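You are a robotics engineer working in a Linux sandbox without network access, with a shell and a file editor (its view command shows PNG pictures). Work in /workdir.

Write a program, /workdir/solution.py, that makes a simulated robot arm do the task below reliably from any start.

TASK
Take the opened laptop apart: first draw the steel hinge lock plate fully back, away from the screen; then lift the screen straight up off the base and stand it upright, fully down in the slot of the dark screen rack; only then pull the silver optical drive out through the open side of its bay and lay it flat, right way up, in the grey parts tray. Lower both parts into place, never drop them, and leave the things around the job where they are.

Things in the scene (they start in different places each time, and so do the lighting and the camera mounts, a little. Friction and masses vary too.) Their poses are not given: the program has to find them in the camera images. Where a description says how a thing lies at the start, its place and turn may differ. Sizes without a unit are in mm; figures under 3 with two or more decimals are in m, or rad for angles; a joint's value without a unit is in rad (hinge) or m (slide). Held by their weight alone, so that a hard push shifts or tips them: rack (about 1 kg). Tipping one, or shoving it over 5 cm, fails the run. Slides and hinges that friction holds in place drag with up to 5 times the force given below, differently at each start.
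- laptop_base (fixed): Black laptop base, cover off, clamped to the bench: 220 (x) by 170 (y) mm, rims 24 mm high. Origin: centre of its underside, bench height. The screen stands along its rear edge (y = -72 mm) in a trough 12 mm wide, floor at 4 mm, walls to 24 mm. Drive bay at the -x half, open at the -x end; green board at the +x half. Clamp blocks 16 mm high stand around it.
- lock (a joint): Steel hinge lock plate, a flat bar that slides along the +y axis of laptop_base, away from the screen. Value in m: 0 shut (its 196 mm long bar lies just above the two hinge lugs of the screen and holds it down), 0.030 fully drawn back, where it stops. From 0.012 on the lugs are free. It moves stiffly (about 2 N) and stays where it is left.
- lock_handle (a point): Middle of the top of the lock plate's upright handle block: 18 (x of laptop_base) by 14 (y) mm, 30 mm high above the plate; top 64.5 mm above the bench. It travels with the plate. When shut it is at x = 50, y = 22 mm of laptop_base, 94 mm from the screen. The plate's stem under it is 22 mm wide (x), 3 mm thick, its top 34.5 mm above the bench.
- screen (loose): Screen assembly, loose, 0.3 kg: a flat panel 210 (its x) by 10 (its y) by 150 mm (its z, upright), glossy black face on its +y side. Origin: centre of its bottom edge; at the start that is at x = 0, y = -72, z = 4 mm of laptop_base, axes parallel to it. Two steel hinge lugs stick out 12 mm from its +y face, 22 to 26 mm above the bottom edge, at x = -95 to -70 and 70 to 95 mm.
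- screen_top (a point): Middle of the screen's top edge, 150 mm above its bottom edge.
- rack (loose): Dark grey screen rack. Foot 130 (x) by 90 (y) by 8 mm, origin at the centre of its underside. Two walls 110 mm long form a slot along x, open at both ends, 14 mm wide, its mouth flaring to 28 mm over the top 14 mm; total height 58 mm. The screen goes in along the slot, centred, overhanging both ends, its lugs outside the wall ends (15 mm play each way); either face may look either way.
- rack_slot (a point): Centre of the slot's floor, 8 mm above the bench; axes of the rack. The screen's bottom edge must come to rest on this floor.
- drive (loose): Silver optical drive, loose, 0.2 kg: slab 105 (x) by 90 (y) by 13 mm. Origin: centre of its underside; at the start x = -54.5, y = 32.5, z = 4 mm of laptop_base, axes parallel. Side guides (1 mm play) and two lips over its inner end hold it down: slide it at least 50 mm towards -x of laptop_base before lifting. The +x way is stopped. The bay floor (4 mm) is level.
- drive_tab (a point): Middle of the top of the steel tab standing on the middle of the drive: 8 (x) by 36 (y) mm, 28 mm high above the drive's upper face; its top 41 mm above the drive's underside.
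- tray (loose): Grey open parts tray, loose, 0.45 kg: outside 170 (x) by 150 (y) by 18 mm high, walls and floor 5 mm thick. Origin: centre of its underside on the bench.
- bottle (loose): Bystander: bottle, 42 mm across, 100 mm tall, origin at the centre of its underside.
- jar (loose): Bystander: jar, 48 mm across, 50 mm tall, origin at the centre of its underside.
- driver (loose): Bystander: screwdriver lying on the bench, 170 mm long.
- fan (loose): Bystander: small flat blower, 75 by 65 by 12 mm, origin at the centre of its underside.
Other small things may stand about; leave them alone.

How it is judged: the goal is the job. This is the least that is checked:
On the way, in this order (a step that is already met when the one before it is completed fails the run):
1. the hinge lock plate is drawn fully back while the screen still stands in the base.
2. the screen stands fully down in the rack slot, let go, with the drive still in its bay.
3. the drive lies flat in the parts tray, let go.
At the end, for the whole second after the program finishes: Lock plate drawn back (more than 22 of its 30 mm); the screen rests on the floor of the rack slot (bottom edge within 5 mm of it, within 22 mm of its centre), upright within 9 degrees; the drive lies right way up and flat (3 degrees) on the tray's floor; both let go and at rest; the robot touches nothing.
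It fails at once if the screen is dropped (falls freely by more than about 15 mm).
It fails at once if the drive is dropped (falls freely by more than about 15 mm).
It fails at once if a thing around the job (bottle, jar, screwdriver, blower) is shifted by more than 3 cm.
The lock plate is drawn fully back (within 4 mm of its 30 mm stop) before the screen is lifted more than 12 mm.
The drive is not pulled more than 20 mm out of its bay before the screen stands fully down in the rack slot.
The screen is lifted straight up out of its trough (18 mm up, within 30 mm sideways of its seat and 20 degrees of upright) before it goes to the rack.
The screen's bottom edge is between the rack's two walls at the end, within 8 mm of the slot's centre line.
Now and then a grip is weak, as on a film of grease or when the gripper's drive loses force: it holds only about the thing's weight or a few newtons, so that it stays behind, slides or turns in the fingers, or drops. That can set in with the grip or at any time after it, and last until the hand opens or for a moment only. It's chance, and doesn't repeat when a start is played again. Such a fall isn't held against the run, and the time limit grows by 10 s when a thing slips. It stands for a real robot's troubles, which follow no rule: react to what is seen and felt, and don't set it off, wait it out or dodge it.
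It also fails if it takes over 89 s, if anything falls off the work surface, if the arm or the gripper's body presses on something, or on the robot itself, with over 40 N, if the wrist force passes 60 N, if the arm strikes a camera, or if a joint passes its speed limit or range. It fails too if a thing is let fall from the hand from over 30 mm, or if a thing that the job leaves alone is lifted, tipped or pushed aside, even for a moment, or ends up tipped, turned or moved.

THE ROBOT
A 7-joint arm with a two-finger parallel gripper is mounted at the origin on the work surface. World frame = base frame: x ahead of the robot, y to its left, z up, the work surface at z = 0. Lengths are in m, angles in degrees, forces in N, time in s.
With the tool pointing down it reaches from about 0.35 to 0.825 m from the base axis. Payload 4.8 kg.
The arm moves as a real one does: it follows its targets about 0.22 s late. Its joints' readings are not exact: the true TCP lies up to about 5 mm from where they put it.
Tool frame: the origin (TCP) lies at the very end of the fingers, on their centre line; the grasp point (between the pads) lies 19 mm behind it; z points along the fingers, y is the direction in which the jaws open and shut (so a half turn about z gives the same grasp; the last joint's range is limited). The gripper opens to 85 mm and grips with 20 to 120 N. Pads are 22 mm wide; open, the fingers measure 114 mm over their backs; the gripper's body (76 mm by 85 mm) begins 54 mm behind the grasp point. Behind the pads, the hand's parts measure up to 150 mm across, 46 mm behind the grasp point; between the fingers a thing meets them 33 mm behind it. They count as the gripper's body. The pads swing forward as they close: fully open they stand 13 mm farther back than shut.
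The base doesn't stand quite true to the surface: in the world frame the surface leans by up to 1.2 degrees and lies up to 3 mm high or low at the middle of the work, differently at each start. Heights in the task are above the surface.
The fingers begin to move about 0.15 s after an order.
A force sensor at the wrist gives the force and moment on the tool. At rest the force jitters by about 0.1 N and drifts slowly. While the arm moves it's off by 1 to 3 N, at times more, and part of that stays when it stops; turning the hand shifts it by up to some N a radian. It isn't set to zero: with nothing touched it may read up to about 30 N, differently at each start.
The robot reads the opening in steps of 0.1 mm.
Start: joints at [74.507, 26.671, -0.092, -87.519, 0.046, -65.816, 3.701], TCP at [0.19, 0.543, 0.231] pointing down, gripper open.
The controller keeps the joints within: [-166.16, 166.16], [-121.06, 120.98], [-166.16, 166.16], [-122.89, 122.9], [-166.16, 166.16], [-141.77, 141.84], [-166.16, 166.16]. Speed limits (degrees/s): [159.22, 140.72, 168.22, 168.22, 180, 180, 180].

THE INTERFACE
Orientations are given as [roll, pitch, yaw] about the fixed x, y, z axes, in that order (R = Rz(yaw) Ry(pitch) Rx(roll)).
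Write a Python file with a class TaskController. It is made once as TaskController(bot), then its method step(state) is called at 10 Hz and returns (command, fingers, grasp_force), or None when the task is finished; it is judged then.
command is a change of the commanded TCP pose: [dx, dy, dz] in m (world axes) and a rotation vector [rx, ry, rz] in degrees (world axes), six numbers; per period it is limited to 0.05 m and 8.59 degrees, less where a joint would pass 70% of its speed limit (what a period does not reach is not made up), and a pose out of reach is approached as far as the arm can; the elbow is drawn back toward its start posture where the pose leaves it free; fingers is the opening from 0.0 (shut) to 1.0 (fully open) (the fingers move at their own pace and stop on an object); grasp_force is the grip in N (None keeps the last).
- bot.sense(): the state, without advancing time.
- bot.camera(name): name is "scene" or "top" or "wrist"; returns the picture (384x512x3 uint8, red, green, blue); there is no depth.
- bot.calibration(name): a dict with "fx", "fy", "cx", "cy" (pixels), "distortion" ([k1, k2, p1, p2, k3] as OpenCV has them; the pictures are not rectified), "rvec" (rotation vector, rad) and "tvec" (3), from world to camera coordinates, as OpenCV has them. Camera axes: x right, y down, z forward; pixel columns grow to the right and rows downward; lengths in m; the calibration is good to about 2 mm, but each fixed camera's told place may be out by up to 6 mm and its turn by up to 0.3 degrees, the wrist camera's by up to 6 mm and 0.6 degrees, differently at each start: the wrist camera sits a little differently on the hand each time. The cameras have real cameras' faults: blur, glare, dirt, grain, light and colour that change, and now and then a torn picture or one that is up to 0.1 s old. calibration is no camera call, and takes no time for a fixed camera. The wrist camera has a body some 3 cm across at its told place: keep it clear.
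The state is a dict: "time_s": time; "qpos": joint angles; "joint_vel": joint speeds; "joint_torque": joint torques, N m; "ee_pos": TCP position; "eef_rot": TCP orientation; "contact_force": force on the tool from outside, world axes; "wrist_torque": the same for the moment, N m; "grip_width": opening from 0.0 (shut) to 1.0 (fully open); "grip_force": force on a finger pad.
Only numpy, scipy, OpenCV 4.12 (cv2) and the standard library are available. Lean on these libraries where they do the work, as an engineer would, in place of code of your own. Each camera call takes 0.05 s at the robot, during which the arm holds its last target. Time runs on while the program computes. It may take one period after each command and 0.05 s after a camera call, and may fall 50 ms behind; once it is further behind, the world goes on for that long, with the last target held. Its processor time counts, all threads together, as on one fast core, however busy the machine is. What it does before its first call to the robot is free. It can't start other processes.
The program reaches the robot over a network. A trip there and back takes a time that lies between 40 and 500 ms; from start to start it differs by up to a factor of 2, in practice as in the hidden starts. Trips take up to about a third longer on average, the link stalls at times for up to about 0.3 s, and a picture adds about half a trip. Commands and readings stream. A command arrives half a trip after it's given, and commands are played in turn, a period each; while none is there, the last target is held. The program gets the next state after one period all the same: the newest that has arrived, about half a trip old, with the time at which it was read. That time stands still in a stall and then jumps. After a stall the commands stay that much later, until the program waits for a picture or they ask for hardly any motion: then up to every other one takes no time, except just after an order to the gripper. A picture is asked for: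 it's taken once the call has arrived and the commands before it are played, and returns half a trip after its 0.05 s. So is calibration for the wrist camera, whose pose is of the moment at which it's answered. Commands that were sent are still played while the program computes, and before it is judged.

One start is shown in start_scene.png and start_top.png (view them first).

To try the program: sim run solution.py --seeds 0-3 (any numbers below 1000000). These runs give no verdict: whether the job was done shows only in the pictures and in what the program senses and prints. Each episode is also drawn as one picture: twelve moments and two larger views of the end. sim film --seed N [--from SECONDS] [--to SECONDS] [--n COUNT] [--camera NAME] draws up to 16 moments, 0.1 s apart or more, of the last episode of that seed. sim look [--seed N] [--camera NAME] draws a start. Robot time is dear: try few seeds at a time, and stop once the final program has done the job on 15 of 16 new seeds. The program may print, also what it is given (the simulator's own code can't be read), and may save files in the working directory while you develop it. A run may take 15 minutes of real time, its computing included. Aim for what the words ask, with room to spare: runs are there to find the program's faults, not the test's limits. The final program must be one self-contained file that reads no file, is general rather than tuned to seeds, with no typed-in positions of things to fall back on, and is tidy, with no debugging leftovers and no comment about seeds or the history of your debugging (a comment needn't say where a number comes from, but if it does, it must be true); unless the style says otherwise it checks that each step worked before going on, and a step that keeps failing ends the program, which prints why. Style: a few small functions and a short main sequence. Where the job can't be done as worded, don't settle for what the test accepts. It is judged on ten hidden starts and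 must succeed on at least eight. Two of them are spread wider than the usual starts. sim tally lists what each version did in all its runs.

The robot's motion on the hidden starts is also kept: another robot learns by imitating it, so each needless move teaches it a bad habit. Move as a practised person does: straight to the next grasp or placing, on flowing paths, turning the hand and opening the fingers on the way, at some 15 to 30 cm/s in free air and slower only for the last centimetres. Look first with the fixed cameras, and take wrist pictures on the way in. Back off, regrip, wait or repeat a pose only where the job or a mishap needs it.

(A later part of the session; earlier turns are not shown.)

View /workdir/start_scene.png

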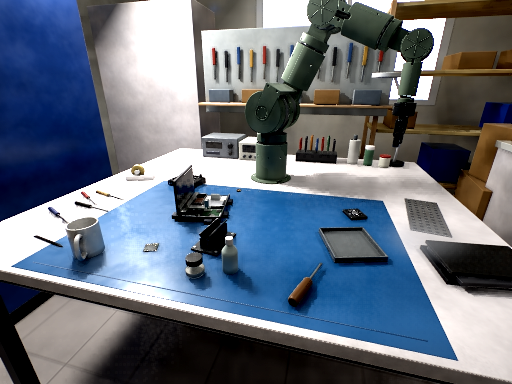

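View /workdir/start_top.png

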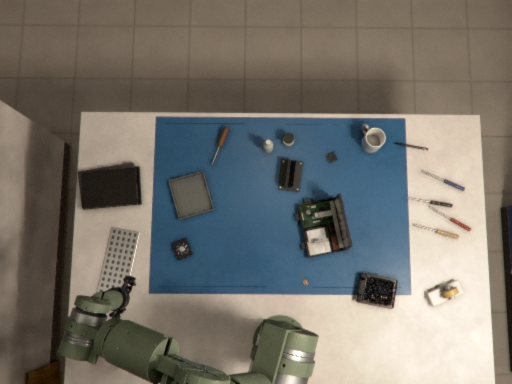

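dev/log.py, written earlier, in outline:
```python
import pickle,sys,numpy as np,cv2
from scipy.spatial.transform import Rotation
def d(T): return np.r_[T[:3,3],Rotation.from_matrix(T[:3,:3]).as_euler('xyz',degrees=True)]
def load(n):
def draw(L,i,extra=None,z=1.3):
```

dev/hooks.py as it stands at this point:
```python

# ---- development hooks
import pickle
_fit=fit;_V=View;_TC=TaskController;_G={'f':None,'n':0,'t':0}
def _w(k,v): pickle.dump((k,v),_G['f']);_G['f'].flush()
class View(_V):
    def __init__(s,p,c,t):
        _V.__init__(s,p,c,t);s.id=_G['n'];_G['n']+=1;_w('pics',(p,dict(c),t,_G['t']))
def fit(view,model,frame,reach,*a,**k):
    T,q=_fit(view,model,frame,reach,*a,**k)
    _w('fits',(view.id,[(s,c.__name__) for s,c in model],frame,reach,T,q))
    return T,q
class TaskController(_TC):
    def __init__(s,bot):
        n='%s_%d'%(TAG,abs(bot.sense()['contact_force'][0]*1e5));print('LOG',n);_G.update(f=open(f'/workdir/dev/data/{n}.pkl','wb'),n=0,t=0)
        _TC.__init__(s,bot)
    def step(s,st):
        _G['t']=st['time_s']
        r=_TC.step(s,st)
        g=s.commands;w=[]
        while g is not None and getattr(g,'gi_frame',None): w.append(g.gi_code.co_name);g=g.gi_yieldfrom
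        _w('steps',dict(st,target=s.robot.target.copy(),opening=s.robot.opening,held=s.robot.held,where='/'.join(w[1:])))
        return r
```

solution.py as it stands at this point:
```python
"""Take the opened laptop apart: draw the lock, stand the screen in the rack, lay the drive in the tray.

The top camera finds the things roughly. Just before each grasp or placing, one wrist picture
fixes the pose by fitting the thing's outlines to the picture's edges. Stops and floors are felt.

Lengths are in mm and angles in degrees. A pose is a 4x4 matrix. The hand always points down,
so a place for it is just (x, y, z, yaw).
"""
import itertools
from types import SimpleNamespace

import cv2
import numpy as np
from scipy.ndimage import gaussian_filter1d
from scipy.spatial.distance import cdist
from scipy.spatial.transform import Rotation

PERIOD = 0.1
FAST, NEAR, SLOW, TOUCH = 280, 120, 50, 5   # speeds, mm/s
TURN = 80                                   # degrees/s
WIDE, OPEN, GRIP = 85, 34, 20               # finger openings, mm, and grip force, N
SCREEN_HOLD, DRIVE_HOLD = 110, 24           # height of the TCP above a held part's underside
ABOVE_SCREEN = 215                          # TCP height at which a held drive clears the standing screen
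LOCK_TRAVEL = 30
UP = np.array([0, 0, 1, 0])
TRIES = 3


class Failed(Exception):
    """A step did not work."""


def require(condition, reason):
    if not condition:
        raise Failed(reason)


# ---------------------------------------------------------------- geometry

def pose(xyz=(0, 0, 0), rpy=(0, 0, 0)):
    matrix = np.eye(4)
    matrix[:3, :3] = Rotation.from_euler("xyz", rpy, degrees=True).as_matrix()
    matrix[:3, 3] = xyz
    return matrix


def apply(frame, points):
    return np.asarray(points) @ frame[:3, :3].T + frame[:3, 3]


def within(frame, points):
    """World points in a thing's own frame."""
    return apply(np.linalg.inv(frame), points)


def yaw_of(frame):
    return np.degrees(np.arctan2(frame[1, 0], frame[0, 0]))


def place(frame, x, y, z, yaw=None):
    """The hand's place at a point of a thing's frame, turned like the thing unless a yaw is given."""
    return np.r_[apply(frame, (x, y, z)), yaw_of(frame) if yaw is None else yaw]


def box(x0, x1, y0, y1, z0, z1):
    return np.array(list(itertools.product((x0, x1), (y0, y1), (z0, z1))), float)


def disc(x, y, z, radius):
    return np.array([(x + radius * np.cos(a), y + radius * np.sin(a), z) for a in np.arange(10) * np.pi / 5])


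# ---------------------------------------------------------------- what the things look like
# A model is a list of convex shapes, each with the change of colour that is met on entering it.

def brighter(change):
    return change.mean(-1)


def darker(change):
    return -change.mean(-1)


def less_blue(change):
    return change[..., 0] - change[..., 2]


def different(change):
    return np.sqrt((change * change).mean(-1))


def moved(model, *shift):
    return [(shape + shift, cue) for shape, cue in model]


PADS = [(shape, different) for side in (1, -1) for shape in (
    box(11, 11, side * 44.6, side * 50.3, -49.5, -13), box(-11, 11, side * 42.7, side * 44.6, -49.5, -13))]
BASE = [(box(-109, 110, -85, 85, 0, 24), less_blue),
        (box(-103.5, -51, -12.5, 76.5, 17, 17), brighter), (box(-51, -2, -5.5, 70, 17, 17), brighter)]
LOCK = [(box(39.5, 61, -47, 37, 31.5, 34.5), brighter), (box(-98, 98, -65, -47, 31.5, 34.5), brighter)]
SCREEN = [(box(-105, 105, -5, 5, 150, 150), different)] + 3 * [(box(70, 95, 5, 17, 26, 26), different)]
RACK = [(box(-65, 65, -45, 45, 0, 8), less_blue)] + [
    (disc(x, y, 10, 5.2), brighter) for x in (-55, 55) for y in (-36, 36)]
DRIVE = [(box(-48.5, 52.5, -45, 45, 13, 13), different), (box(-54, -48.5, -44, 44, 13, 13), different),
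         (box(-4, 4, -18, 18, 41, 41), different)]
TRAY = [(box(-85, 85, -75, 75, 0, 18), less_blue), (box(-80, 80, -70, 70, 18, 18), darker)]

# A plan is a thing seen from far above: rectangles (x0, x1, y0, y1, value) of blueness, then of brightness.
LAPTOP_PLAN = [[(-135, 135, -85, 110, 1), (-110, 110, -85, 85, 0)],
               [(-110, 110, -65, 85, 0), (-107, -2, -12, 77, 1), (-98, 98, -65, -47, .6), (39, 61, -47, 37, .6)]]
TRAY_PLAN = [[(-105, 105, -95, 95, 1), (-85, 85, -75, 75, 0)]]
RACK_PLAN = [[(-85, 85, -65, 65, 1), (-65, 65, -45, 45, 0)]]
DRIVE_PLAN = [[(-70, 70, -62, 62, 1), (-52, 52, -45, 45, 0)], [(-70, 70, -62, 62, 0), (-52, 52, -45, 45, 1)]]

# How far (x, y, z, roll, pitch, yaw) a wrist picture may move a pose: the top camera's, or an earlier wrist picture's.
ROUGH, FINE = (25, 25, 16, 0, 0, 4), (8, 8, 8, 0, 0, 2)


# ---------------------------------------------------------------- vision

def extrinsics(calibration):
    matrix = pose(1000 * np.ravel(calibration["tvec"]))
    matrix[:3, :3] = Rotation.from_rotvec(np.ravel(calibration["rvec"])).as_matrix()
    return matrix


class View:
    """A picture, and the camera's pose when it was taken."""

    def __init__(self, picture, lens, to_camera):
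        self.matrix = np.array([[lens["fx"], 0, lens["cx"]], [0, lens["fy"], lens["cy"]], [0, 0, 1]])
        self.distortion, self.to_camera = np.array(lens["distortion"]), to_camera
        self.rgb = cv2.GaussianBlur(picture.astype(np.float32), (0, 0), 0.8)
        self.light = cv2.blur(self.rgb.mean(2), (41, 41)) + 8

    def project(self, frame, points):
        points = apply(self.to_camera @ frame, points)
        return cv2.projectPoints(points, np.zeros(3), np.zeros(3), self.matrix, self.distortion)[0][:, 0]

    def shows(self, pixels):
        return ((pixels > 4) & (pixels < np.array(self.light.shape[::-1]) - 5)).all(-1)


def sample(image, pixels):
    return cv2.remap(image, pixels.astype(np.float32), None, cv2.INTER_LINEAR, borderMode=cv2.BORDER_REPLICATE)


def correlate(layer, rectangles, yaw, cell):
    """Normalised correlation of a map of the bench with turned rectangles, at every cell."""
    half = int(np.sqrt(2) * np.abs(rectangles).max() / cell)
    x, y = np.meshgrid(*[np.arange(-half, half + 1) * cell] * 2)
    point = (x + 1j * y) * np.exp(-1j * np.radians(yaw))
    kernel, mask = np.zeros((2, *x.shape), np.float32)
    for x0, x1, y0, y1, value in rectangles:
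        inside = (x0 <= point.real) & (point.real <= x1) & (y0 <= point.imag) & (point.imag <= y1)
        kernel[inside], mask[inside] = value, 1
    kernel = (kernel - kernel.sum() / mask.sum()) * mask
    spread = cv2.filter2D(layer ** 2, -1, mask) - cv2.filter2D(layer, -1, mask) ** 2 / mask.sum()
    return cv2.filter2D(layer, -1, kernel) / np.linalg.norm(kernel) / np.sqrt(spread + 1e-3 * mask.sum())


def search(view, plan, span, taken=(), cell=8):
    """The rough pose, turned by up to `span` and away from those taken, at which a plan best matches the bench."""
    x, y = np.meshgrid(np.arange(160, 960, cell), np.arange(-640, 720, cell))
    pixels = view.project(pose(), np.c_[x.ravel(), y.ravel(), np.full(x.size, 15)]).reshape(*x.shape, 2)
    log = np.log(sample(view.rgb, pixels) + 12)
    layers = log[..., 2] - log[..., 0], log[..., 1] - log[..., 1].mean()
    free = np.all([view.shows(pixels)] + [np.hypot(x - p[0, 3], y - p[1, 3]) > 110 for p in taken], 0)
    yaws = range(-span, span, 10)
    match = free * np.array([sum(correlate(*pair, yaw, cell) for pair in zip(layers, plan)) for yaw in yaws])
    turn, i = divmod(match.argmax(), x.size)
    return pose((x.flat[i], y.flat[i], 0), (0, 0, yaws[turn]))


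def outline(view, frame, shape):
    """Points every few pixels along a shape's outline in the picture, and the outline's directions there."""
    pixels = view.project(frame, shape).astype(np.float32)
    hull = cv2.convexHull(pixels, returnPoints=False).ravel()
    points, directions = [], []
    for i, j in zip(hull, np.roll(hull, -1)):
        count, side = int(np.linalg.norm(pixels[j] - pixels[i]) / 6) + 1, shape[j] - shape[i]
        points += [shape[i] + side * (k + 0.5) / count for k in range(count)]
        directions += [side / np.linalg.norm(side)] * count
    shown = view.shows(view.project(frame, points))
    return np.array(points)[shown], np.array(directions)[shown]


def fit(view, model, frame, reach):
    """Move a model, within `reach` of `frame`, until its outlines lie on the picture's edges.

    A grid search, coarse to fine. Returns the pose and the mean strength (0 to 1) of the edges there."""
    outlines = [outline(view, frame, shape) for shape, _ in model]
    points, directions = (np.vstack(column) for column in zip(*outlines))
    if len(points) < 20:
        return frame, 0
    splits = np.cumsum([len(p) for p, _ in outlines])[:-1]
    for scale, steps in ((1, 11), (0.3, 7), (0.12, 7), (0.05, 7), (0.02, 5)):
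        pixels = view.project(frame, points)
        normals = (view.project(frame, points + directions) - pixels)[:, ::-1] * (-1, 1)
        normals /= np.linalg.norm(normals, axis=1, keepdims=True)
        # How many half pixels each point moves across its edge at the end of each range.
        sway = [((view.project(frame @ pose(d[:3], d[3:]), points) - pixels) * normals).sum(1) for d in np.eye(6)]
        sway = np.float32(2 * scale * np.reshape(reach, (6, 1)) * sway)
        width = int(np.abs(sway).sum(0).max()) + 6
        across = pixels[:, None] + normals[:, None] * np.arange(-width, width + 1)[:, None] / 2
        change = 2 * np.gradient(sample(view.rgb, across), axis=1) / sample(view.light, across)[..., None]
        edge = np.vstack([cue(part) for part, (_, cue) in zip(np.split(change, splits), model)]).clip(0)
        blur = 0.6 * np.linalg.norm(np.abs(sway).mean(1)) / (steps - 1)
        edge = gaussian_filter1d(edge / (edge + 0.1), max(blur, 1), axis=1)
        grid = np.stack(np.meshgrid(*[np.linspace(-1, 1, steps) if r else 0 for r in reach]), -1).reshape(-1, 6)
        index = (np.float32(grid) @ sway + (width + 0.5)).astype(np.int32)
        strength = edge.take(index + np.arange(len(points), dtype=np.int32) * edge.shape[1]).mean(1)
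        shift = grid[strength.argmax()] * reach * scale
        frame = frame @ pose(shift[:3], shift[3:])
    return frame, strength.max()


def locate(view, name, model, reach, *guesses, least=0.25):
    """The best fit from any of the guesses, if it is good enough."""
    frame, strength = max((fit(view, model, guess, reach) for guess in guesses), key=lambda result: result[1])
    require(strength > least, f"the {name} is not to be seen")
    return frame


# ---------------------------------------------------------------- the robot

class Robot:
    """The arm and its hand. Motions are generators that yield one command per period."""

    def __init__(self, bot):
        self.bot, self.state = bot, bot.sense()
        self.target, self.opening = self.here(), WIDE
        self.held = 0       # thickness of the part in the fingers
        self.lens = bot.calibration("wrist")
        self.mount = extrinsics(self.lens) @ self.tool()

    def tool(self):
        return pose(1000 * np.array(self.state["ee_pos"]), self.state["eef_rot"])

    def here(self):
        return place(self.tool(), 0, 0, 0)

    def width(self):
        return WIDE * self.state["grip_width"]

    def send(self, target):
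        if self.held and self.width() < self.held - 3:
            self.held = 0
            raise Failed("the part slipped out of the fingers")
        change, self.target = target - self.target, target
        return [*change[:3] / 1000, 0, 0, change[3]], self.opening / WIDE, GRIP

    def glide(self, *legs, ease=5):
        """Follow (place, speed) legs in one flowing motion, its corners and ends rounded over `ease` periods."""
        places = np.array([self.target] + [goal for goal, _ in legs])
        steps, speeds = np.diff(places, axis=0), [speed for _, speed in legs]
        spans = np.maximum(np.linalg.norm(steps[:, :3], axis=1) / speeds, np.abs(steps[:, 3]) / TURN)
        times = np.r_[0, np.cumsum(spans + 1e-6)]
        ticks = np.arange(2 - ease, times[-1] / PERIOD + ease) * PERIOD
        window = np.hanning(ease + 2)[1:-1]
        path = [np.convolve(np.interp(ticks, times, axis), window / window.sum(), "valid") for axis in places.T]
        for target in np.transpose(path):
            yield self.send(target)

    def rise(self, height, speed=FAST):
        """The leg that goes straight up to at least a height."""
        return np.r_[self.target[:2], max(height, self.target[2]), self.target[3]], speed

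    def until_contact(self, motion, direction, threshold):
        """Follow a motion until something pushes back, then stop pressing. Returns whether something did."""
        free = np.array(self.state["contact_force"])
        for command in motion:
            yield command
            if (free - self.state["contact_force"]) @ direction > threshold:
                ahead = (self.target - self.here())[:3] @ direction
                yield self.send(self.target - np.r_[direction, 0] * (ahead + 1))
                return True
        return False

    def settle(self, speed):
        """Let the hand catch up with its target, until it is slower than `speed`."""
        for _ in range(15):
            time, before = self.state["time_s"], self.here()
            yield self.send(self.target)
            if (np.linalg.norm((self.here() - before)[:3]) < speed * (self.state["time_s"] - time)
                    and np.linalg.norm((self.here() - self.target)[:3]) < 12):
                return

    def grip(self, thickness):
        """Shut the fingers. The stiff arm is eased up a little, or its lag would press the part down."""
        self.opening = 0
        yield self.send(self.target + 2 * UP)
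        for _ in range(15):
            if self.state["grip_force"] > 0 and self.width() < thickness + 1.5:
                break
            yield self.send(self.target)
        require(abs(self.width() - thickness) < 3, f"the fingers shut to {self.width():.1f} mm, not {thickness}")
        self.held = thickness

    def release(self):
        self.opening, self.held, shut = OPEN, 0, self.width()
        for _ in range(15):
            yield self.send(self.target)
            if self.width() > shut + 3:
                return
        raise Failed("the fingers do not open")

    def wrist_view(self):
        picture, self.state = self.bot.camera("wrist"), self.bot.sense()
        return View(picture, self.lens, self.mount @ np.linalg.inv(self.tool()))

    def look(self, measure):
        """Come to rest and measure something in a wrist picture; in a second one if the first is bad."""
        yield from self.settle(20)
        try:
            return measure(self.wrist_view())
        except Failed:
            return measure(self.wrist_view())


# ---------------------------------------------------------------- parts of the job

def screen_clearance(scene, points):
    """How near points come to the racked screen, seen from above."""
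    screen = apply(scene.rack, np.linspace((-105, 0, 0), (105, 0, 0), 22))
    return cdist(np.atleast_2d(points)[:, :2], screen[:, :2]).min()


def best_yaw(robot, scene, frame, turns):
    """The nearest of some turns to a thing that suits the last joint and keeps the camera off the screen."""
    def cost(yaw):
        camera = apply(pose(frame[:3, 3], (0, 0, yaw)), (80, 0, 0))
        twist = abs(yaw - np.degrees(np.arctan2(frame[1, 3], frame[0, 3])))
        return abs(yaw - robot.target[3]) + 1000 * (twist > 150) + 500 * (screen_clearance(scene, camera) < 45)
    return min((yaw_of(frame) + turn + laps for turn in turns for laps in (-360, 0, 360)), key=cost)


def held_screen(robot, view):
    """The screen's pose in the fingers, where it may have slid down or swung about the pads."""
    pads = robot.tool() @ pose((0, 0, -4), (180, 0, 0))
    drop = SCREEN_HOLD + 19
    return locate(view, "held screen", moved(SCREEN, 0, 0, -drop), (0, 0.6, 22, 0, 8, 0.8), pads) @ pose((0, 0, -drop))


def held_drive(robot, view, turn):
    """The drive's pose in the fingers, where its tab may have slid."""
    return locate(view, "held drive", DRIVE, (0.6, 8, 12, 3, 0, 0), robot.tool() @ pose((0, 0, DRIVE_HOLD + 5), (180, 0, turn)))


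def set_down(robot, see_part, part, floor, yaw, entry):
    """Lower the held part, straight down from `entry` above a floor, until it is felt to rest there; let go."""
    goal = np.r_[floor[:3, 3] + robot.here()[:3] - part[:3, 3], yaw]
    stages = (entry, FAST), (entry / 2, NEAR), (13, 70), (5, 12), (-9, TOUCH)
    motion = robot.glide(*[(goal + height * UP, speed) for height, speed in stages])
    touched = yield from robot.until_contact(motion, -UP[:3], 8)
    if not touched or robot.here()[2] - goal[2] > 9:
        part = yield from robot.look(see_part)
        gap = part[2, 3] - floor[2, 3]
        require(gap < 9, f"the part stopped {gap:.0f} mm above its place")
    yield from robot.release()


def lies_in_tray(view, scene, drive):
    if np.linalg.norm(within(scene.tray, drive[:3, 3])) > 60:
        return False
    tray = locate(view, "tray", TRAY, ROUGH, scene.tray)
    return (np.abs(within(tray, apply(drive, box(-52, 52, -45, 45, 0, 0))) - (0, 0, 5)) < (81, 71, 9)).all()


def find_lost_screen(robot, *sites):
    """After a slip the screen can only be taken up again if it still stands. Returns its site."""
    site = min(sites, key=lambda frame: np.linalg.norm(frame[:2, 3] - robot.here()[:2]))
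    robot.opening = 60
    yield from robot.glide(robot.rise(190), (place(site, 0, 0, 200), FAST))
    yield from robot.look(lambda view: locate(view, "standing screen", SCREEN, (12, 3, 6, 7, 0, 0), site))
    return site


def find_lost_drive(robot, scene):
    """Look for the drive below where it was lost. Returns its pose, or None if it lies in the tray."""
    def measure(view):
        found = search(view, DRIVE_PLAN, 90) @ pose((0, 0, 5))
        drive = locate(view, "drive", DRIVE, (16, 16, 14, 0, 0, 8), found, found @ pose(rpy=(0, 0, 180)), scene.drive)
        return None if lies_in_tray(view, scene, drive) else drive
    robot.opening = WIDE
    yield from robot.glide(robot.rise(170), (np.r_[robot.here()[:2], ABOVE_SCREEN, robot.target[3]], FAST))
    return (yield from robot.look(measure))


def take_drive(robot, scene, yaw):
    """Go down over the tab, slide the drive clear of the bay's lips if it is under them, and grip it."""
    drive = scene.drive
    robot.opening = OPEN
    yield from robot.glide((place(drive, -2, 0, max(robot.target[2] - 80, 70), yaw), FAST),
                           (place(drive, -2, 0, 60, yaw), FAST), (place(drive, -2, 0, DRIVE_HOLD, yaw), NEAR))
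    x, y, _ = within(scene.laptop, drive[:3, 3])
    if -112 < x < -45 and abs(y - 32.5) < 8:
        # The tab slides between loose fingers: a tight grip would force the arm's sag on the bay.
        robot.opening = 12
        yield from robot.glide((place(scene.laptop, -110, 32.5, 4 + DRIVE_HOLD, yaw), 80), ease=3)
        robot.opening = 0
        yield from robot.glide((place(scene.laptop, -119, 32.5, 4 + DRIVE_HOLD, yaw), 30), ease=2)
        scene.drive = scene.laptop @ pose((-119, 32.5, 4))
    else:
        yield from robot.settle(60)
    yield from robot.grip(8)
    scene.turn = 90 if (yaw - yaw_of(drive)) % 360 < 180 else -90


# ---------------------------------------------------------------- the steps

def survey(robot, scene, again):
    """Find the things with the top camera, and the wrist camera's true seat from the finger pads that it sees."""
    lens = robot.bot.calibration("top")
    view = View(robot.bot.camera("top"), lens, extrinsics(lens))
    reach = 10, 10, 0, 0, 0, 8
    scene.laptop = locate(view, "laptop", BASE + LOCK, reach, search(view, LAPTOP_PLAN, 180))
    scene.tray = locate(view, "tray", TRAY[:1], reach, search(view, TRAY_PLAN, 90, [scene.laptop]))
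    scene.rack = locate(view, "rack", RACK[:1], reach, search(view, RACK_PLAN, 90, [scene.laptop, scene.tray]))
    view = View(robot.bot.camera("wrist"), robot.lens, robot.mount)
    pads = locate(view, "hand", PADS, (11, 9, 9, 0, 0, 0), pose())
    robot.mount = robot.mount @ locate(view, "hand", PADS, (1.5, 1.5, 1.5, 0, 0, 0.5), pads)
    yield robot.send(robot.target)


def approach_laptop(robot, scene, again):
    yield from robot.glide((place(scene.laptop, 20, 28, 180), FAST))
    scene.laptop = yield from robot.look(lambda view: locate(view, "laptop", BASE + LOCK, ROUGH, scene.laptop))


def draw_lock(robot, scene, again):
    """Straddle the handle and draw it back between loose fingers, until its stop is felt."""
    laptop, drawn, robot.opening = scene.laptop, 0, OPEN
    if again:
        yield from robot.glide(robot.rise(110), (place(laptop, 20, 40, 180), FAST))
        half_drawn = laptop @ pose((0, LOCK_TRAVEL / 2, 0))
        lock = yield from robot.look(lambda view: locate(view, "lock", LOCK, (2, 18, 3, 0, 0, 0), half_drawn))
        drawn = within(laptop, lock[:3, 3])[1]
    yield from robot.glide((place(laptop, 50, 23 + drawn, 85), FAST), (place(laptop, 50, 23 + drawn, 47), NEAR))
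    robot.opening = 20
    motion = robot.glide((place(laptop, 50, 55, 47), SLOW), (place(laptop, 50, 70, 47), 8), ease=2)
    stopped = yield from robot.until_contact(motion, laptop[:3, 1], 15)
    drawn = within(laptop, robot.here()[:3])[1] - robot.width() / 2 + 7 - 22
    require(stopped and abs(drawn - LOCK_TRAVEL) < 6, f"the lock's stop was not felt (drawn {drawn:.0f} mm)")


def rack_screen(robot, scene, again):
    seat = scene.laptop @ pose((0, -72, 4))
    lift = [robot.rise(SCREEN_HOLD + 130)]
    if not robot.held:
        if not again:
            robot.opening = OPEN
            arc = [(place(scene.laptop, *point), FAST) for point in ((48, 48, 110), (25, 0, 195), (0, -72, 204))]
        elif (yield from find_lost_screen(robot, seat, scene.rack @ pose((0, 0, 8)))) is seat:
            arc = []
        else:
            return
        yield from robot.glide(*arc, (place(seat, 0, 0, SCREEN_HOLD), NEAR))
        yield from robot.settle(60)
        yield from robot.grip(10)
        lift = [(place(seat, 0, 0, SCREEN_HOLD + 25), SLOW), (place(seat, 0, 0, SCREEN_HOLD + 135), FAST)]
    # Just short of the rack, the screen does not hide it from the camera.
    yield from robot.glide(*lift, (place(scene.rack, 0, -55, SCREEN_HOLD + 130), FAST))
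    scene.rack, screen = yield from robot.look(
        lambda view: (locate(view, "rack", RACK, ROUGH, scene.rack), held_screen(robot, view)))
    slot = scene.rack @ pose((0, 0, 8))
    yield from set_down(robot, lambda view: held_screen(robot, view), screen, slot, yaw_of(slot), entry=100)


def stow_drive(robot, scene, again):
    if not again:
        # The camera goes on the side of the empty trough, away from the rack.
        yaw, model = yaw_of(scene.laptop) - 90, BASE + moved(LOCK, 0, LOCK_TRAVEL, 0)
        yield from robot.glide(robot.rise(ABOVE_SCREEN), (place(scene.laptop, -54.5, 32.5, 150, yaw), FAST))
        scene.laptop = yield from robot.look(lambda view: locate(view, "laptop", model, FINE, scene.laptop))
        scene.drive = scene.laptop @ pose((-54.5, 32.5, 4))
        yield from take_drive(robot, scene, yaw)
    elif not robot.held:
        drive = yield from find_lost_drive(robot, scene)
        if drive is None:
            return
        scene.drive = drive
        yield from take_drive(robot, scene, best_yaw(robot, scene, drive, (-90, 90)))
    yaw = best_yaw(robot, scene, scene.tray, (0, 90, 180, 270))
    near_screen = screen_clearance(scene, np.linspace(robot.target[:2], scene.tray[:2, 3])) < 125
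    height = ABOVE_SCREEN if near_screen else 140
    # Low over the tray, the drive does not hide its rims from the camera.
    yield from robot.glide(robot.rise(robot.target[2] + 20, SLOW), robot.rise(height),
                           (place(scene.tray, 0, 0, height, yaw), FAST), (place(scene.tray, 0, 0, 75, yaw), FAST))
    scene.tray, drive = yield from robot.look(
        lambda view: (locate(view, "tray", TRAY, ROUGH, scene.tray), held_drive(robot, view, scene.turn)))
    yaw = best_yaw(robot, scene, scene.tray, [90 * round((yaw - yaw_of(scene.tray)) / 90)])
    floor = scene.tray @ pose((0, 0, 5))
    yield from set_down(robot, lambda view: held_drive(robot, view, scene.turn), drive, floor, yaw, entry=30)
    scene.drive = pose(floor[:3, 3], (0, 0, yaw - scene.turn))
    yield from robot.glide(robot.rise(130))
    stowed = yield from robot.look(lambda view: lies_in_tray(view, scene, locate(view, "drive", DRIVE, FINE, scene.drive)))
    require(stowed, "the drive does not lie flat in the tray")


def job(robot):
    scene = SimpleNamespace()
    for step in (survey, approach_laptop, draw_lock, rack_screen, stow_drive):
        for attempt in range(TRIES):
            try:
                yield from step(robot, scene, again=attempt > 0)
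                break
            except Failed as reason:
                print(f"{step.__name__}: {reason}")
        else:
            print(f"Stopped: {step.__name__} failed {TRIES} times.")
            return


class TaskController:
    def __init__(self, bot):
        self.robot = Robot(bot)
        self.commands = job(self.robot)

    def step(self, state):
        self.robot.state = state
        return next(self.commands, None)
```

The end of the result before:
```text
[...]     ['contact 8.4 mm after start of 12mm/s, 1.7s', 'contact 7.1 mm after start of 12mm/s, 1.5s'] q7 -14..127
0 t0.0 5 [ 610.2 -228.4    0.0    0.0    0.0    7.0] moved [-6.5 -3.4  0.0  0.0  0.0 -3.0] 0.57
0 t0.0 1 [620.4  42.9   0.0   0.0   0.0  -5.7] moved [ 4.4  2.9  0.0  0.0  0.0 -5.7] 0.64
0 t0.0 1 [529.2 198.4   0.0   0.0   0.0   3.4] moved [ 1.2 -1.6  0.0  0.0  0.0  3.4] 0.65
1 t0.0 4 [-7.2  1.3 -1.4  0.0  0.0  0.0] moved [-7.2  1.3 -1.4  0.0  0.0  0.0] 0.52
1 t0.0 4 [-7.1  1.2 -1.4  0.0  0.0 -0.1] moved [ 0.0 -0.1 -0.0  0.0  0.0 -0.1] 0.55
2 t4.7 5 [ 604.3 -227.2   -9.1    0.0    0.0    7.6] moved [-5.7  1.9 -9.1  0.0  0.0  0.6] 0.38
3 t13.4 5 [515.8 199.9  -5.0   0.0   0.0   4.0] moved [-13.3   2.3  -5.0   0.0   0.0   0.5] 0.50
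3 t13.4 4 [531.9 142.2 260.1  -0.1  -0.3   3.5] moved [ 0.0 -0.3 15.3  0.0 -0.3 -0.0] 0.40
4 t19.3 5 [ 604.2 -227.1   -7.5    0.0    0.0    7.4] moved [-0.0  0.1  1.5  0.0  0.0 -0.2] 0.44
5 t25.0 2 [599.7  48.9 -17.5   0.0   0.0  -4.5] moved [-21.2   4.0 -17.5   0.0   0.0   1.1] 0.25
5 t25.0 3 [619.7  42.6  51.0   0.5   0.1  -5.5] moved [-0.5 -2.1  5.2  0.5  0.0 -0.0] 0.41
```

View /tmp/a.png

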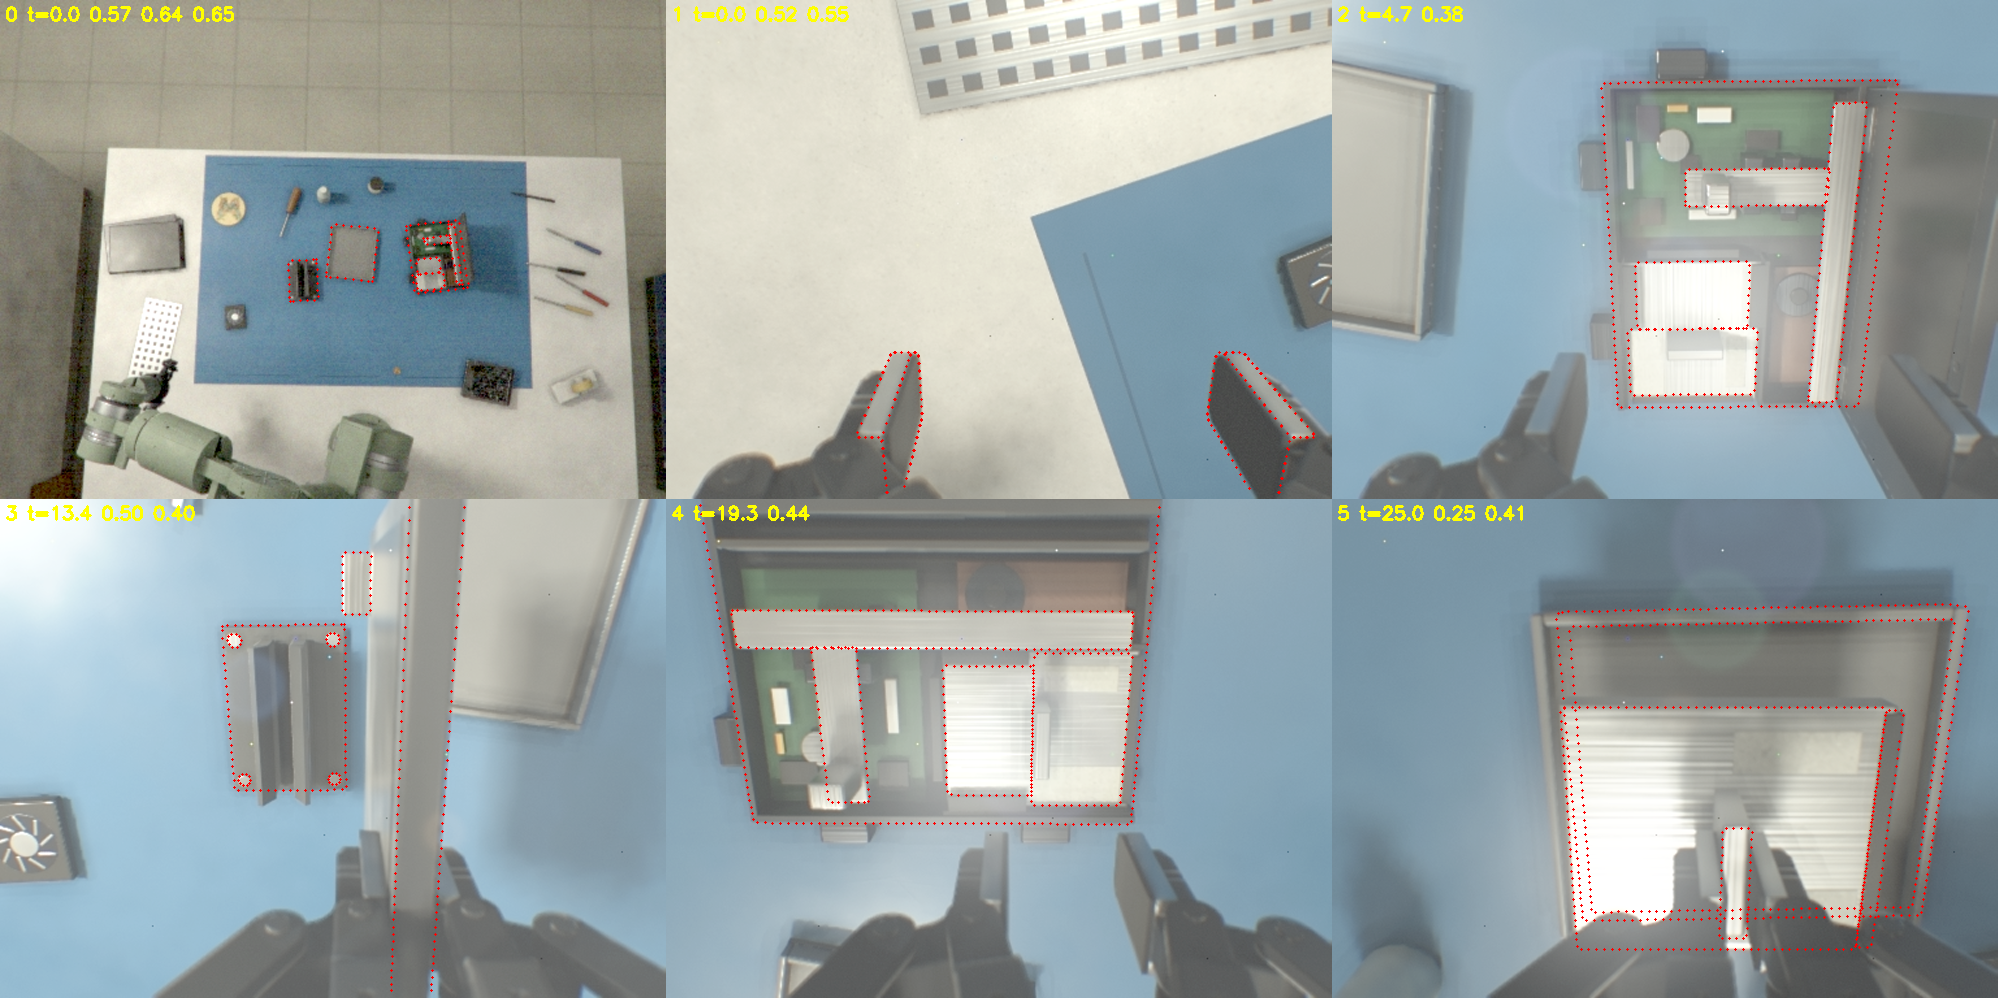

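```bash
cd /workdir; cat > dev/t7.py <<'E'
from log import *
np.set_printoptions(precision=2)
L=load('d_s2');v=S.View(*L['pics'][5][:3]);f=[f for f in L['fits'] if f[0]==5][0]
T0=f[2]@S.pose((-14,3,-5));
for m in (S.TRAY,S.TRAY[:1],S.TRAY[1:]):
  for T,r in ((T0,(4,4,4,0,0,2)),(T0,S.FINE),(f[2],S.ROUGH),(f[4],(.1,.1,.1,0,0,.1))):
    T,q=S.fit(v,m,T,r);print(len(m),d(T),q)
im=L['pics'][5][0].astype(float)
for x in range(148,186): print(x,im[110:130,x].mean(0).round(),end='; ')
E
python3 dev/t7.py; python3 dev/log.py d_s3 6.2 7.6 | tail -15
```

```text
2 [607.51  47.14  -3.09   0.00   0.00  -4.64] 0.31275034
2 [607.54  47.12  -2.63   0.00   0.00  -4.71] 0.31378916
2 [599.67  48.90 -17.49   0.00   0.00  -4.53] 0.25181597
2 [599.52  48.90 -17.44   0.00   0.00  -4.52] 0.24857947
1 [607.41  48.10  -3.13   0.00   0.00  -4.52] 0.3139777
1 [607.45  48.30  -3.05   0.00   0.00  -4.53] 0.3132209
1 [607.15  48.24  -3.41   0.00   0.00  -4.41] 0.3126961
1 [599.53  48.96 -17.44   0.00   0.00  -4.48] 0.22808334
1 [608.10  46.66  -1.83   0.00   0.00  -4.74] 0.3550008
1 [607.94  46.79  -1.99   0.00   0.00  -4.77] 0.35647252
1 [602.23  48.23 -12.85   0.00   0.00  -4.49] 0.2807468
1 [599.55  48.76 -17.64   0.00   0.00  -4.68] 0.27306518
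148 [ 70.00  95.00 111.00]; 149 [ 69.00  94.00 110.00]; 150 [ 68.00  93.00 108.00]; 151 [ 69.00  92.00 107.00]; 152 [ 70.00  91.00 105.00]; 153 [ 71.00  89.00 101.00]; 154 [79.00 90.00 98.00]; 155 [ 93.00  99.00 101.00]; 156 [106.00 108.00 104.00]; 157 [112.00 112.00 105.00]; 158 [115.00 115.00 106.00]; 159 [116.00 116.00 106.00]; 160 [115.00 116.00 106.00]; 161 [109.00 111.00 103.00]; 162 [100.00 102.00  96.00]; 163 [87.00 90.00 85.00]; 164 [72.00 75.00 72.00]; 165 [63.00 65.00 62.00]; 166 [60.00 61.00 58.00]; 167 [60.00 60.00 56.00]; 168 [61.00 61.00 56.00]; 169 [68.00 67.00 61.00]; 170 [73.00 72.00 66.00]; 171 [78.00 77.00 70.00]; 172 [82.00 81.00 74.00]; 173 [85.00 84.00 77.00]; 174 [88.00 87.00 79.00]; 175 [89.00 88.00 81.00]; 176 [90.00 90.00 82.00]; 177 [92.00 91.00 83.00]; 178 [93.00 93.00 85.00]; 179 [95.00 94.00 86.00]; 180 [94.00 94.00 86.00]; 181 [95.00 95.00 86.00]; 182 [96.00 96.00 87.00]; 183 [98.00 97.00 88.00]; 184 [100.00  99.00  89.00]; 185 [101.00 100.00  91.00]; 6 t29.9 2 [621.0 279.0  -1.2   0.0   0.0  83.1] moved [ 0.4 -0.2  3.9  0.0  0.0  0.0] 0.47
6.24 [ 578.5 -198.1   37.2  -15.2] err [ -2.4 -11.8   3.7] F [-0.5 -0.4  0.0] w 34.0 g 0 draw_lock/until_contact
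6.34 [ 579.8 -193.3   37.2  -15.2] err [ -3.5 -15.6   2.5] F [-1.5 -4.0  1.3] w 24.5 g 3 draw_lock/until_contact
6.43 [ 581.1 -188.5   37.2  -15.2] err [ -4.8 -19.3   1.5] F [-0.0 -5.1  3.1] w 20.1 g 2 draw_lock/until_contact
6.54 [ 582.4 -183.6   37.2  -15.2] err [ -6.1 -21.6   0.2] F [ 0.0 -5.2  3.0] w 20.1 g 2 draw_lock/until_contact
6.64 [ 583.4 -180.0   37.2  -15.2] err [ -6.5 -20.1  -1.1] F [ 0.2 -4.5  3.4] w 20.1 g 2 draw_lock/until_contact
6.74 [ 583.9 -178.4   37.2  -15.2] err [ -5.7 -15.3  -2.0] F [-0.2 -4.7  3.2] w 20.1 g 2 draw_lock/until_contact
6.83 [ 584.1 -177.7   37.2  -15.2] err [ -4.4 -10.5  -1.7] F [-2.4 -4.3 -4.0] w 20.1 g 2 draw_lock/until_contact
6.94 [ 584.3 -176.9   37.2  -15.2] err [-2.9 -5.8 -0.8] F [-2.7 -4.0 -4.1] w 20.1 g 2 draw_lock/until_contact
7.04 [ 582.7 -182.8   37.2  -15.2] err [-1.0  1.3  0.0] F [ -5.5 -18.8 -16.6] w 20.1 g 9 draw_lock/until_contact
7.14 [ 582.6 -182.9   39.6  -15.2] err [-0.9  1.6 -2.2] F [ -7.3 -30.2 -19.6] w 20.1 g 15 rack_screen/glide
7.24 [ 582.1 -183.3   48.9  -15.2] err [ -0.5   2.2 -11.6] F [ -8.9 -38.4 -18.8] w 20.1 g 19 rack_screen/glide
7.32 [ 580.8 -184.8   67.3  -15.2] err [  0.8   3.5 -30.0] F [ -7.9 -35.2 -18.3] w 20.1 g 18 rack_screen/glide
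7.44 [ 577.4 -188.6   91.7  -15.2] err [  5.7   9.3 -53.9] F [-1.0 -0.7 -1.3] w 29.6 g 0 rack_screen/glide
7.54 [ 571.2 -195.6  117.2  -15.2] err [ 13.9  18.3 -75.7] F [ 0.9 -0.1 -1.2] w 34.0 g 0 rack_screen/glide
```

```bash
cd /workdir; python3 - <<'E'
s=open('solution.py').read()
a=s.index("def fit(view");b=s.index("def locate(")
s=s[:a]+'''def peaks(view, model, frame, reach, steps):
    """Try a model on a grid of poses within `reach` of `frame`.

    Returns the best local peaks: their poses, and the mean strength (0 to 1) of the edges under the outlines."""
    outlines = [outline(view, frame, shape) for shape, _ in model]
    points, directions = (np.vstack(column) for column in zip(*outlines))
    if len(points) < 20:
        return [(frame, 0)]
    pixels = view.project(frame, points)
    normals = (view.project(frame, points + directions) - pixels)[:, ::-1] * (-1, 1)
    normals /= np.linalg.norm(normals, axis=1, keepdims=True)
    # How many half pixels each point moves across its edge at the end of each range.
    sway = [((view.project(frame @ pose(d[:3], d[3:]), points) - pixels) * normals).sum(1) for d in np.eye(6)]
    sway = np.float32(2 * reach[:, None] * sway)
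    width = int(np.abs(sway).sum(0).max()) + 6
    across = pixels[:, None] + normals[:, None] * np.arange(-width, width + 1)[:, None] / 2
    change = 2 * np.gradient(sample(view.rgb, across), axis=1) / sample(view.light, across)[..., None]
    parts = np.split(change, np.cumsum([len(p) for p, _ in outlines]))
    edge = np.vstack([cue(part) for part, (_, cue) in zip(parts, model)]).clip(0)
    blur = 0.6 * np.linalg.norm(np.abs(sway).mean(1)) / (steps - 1)
    edge = gaussian_filter1d(edge / (edge + 0.1), max(blur, 1), axis=1)
    grid = np.stack(np.meshgrid(*[np.linspace(-1, 1, steps) if r else 0 for r in reach]), -1)
    index = (np.float32(grid.reshape(-1, 6)) @ sway + (width + 0.5)).astype(np.int32)
    index += np.arange(len(points), dtype=np.int32) * edge.shape[1]
    strength = edge.take(index).mean(1).reshape(grid.shape[:-1])
    top = strength == maximum_filter(strength, 3)
    best = np.argsort(-strength[top])[:4]
    return [(frame @ pose(d[:3], d[3:]), value) for d, value in zip(grid[top][best] * reach, strength[top][best])]


def fit(view, model, guesses, reach):
    """Move a model, coarse to fine, until its outlines lie on the picture's edges. Returns the pose and strength."""
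    for scale, steps, keep in ((1, 11, 4), (0.3, 7, 2), (0.12, 7, 1), (0.05, 7, 1), (0.02, 5, 1)):
        found = [peak for guess in guesses for peak in peaks(view, model, guess, scale * np.array(reach), steps)]
        found.sort(key=lambda peak: -peak[1])
        guesses = [frame for frame, _ in found[:keep]]
    return found[0]


'''+s[b:]
s=s.replace('''def locate(view, name, model, reach, *guesses, least=0.25):
    """The best fit from any of the guesses, if it is good enough."""
    frame, strength = max((fit(view, model, guess, reach) for guess in guesses), key=lambda result: result[1])
    require(strength > least,''','''def locate(view, name, model, reach, *guesses):
    frame, strength = fit(view, model, guesses, reach)
    require(strength > 0.25,''')
s=s.replace("import gaussian_filter1d","import gaussian_filter1d, maximum_filter")
s=s.replace('''# How far (x, y, z, roll, pitch, yaw) a wrist picture may move a pose: the top camera's, or an earlier wrist picture's.
ROUGH, FINE = (25, 25, 16, 0, 0, 4), (8, 8, 8, 0, 0, 2)''','''# How far (x, y, z, roll, pitch, yaw) a wrist picture may move a pose.
ROUGH = 25, 25, 16, 0, 0, 4     # from the top camera
FAIR = 16, 16, 14, 0, 0, 4      # from the top camera, less its error at a thing nearby
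FINE = 8, 8, 8, 0, 0, 2         # from an earlier wrist picture''')
s=s.replace('''    scene.laptop = yield from robot.look(lambda view: locate(view, "laptop", BASE + LOCK, ROUGH, scene.laptop))
''','''    laptop = yield from robot.look(lambda view: locate(view, "laptop", BASE + LOCK, ROUGH, scene.laptop))
    error = pose(laptop[:3, 3] - scene.laptop[:3, 3])
    scene.laptop, scene.rack, scene.tray = laptop, error @ scene.rack, error @ scene.tray
''')
s=s.replace('''    scene.rack, screen = yield from robot.look(
        lambda view: (locate(view, "rack", RACK, ROUGH, scene.rack), held_screen(robot, view)))
    slot = scene.rack @ pose((0, 0, 8))
''','''    rack, screen = yield from robot.look(
        lambda view: (locate(view, "rack", RACK, ROUGH, scene.rack), held_screen(robot, view)))
    scene.rack, scene.tray = rack, pose(rack[:3, 3] - scene.rack[:3, 3]) @ scene.tray
    slot = rack @ pose((0, 0, 8))
''')
s=s.replace('"tray", TRAY, ROUGH,','"tray", TRAY, FAIR,')
s=s.replace('''    motion = robot.glide((place(laptop, 50, 55, 47), SLOW), (place(laptop, 50, 70, 47), 8), ease=2)
    stopped = yield from robot.until_contact(motion, laptop[:3, 1], 15)
''','''    yield from robot.glide((place(laptop, 50, 47, 47), SLOW), (place(laptop, 50, 52, 47), 20), ease=1)
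    stopped = yield from robot.until_contact(robot.glide((place(laptop, 50, 70, 47), 8), ease=1), laptop[:3, 1], 6)
''')
open('solution.py','w').write(s)
h=open('dev/hooks.py').read()
h=h.replace("c.__name__) for s,c in model],frame,","c.__name__) for s,c in model],frame[0],")
open('dev/hooks.py','w').write(h)
E
cat > dev/t7.py <<'E'
from log import *
import time
np.set_printoptions(precision=2);cv2.setNumThreads(1)
for n in ('d_s2','d_s3'):
  L=load(n)
  for i,m,a,r,T,q in L['fits']:
    v=S.View(*L['pics'][i][:3]);t=time.time();T2,q2=S.fit(v,[(s,getattr(S,c)) for s,c in m],[a],r);print(i,d(np.linalg.inv(T)@T2),'%.2f %.2f  %.2fs'%(q,q2,time.time()-t))
E
python3 dev/t7.py
```

```text
0 [ 0.17 -0.00  0.00  0.00  0.00 -0.00] 0.57 0.57  0.02s
0 [ 0.00  0.00  0.00  0.00  0.00 -0.00] 0.64 0.64  0.01s
0 [0.00 0.00 0.00 0.00 0.00 0.00] 0.65 0.65  0.01s
1 [0.00 0.00 0.00 0.00 0.00 0.00] 0.52 0.55  0.04s
1 [ 0.00 -0.00  0.00  0.00  0.00  0.00] 0.55 0.55  0.06s
2 [-0.00 -0.00  0.00  0.00  0.00 -0.00] 0.38 0.38  0.13s
3 [ 0.03 -0.22  1.28  0.00  0.00  0.09] 0.50 0.50  0.04s
3 [ 0.01  0.67  2.13 -0.00  0.21 -0.29] 0.40 0.41  0.05s
4 [ 0.00  0.00  0.00  0.00  0.00 -0.00] 0.44 0.44  0.09s
5 [ 8.05 -1.15 14.67  0.00  0.00  0.03] 0.25 0.31  0.08s
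5 [-0.02 -0.08 -0.09 -0.40  0.00  0.00] 0.41 0.41  0.05s
0 [0.00 0.00 0.00 0.00 0.00 0.00] 0.57 0.57  0.01s
0 [0.00 0.00 0.00 0.00 0.00 0.00] 0.55 0.55  0.01s
0 [-1.01  0.60  0.00  0.00  0.00 -0.64] 0.66 0.66  0.01s
1 [0.00 0.00 0.00 0.00 0.00 0.00] 0.53 0.56  0.03s
1 [-0.08  0.12  0.31  0.00  0.00  0.01] 0.56 0.56  0.04s
2 [0.00 0.00 0.00 0.00 0.00 0.00] 0.45 0.45  0.09s
3 [ 0.25 -0.08  0.16  0.00  0.00 -0.09] 0.56 0.57  0.04s
3 [ 0.00  0.02  0.22 -0.00  0.00  0.00] 0.42 0.42  0.05s
4 [ 0.00 -0.00  0.00  0.00  0.00 -0.00] 0.51 0.51  0.10s
5 [ 0.42 -0.25  1.07  0.00  0.00  0.00] 0.36 0.36  0.09s
5 [ 0.08 -0.26  0.48 -0.24  0.00  0.00] 0.46 0.46  0.06s
6 [ 0.00  0.00  0.00  0.00  0.00 -0.00] 0.59 0.59  0.04s
6 [-0.00  0.00  0.00  0.00  0.00  0.00] 0.47 0.47  0.07s
```

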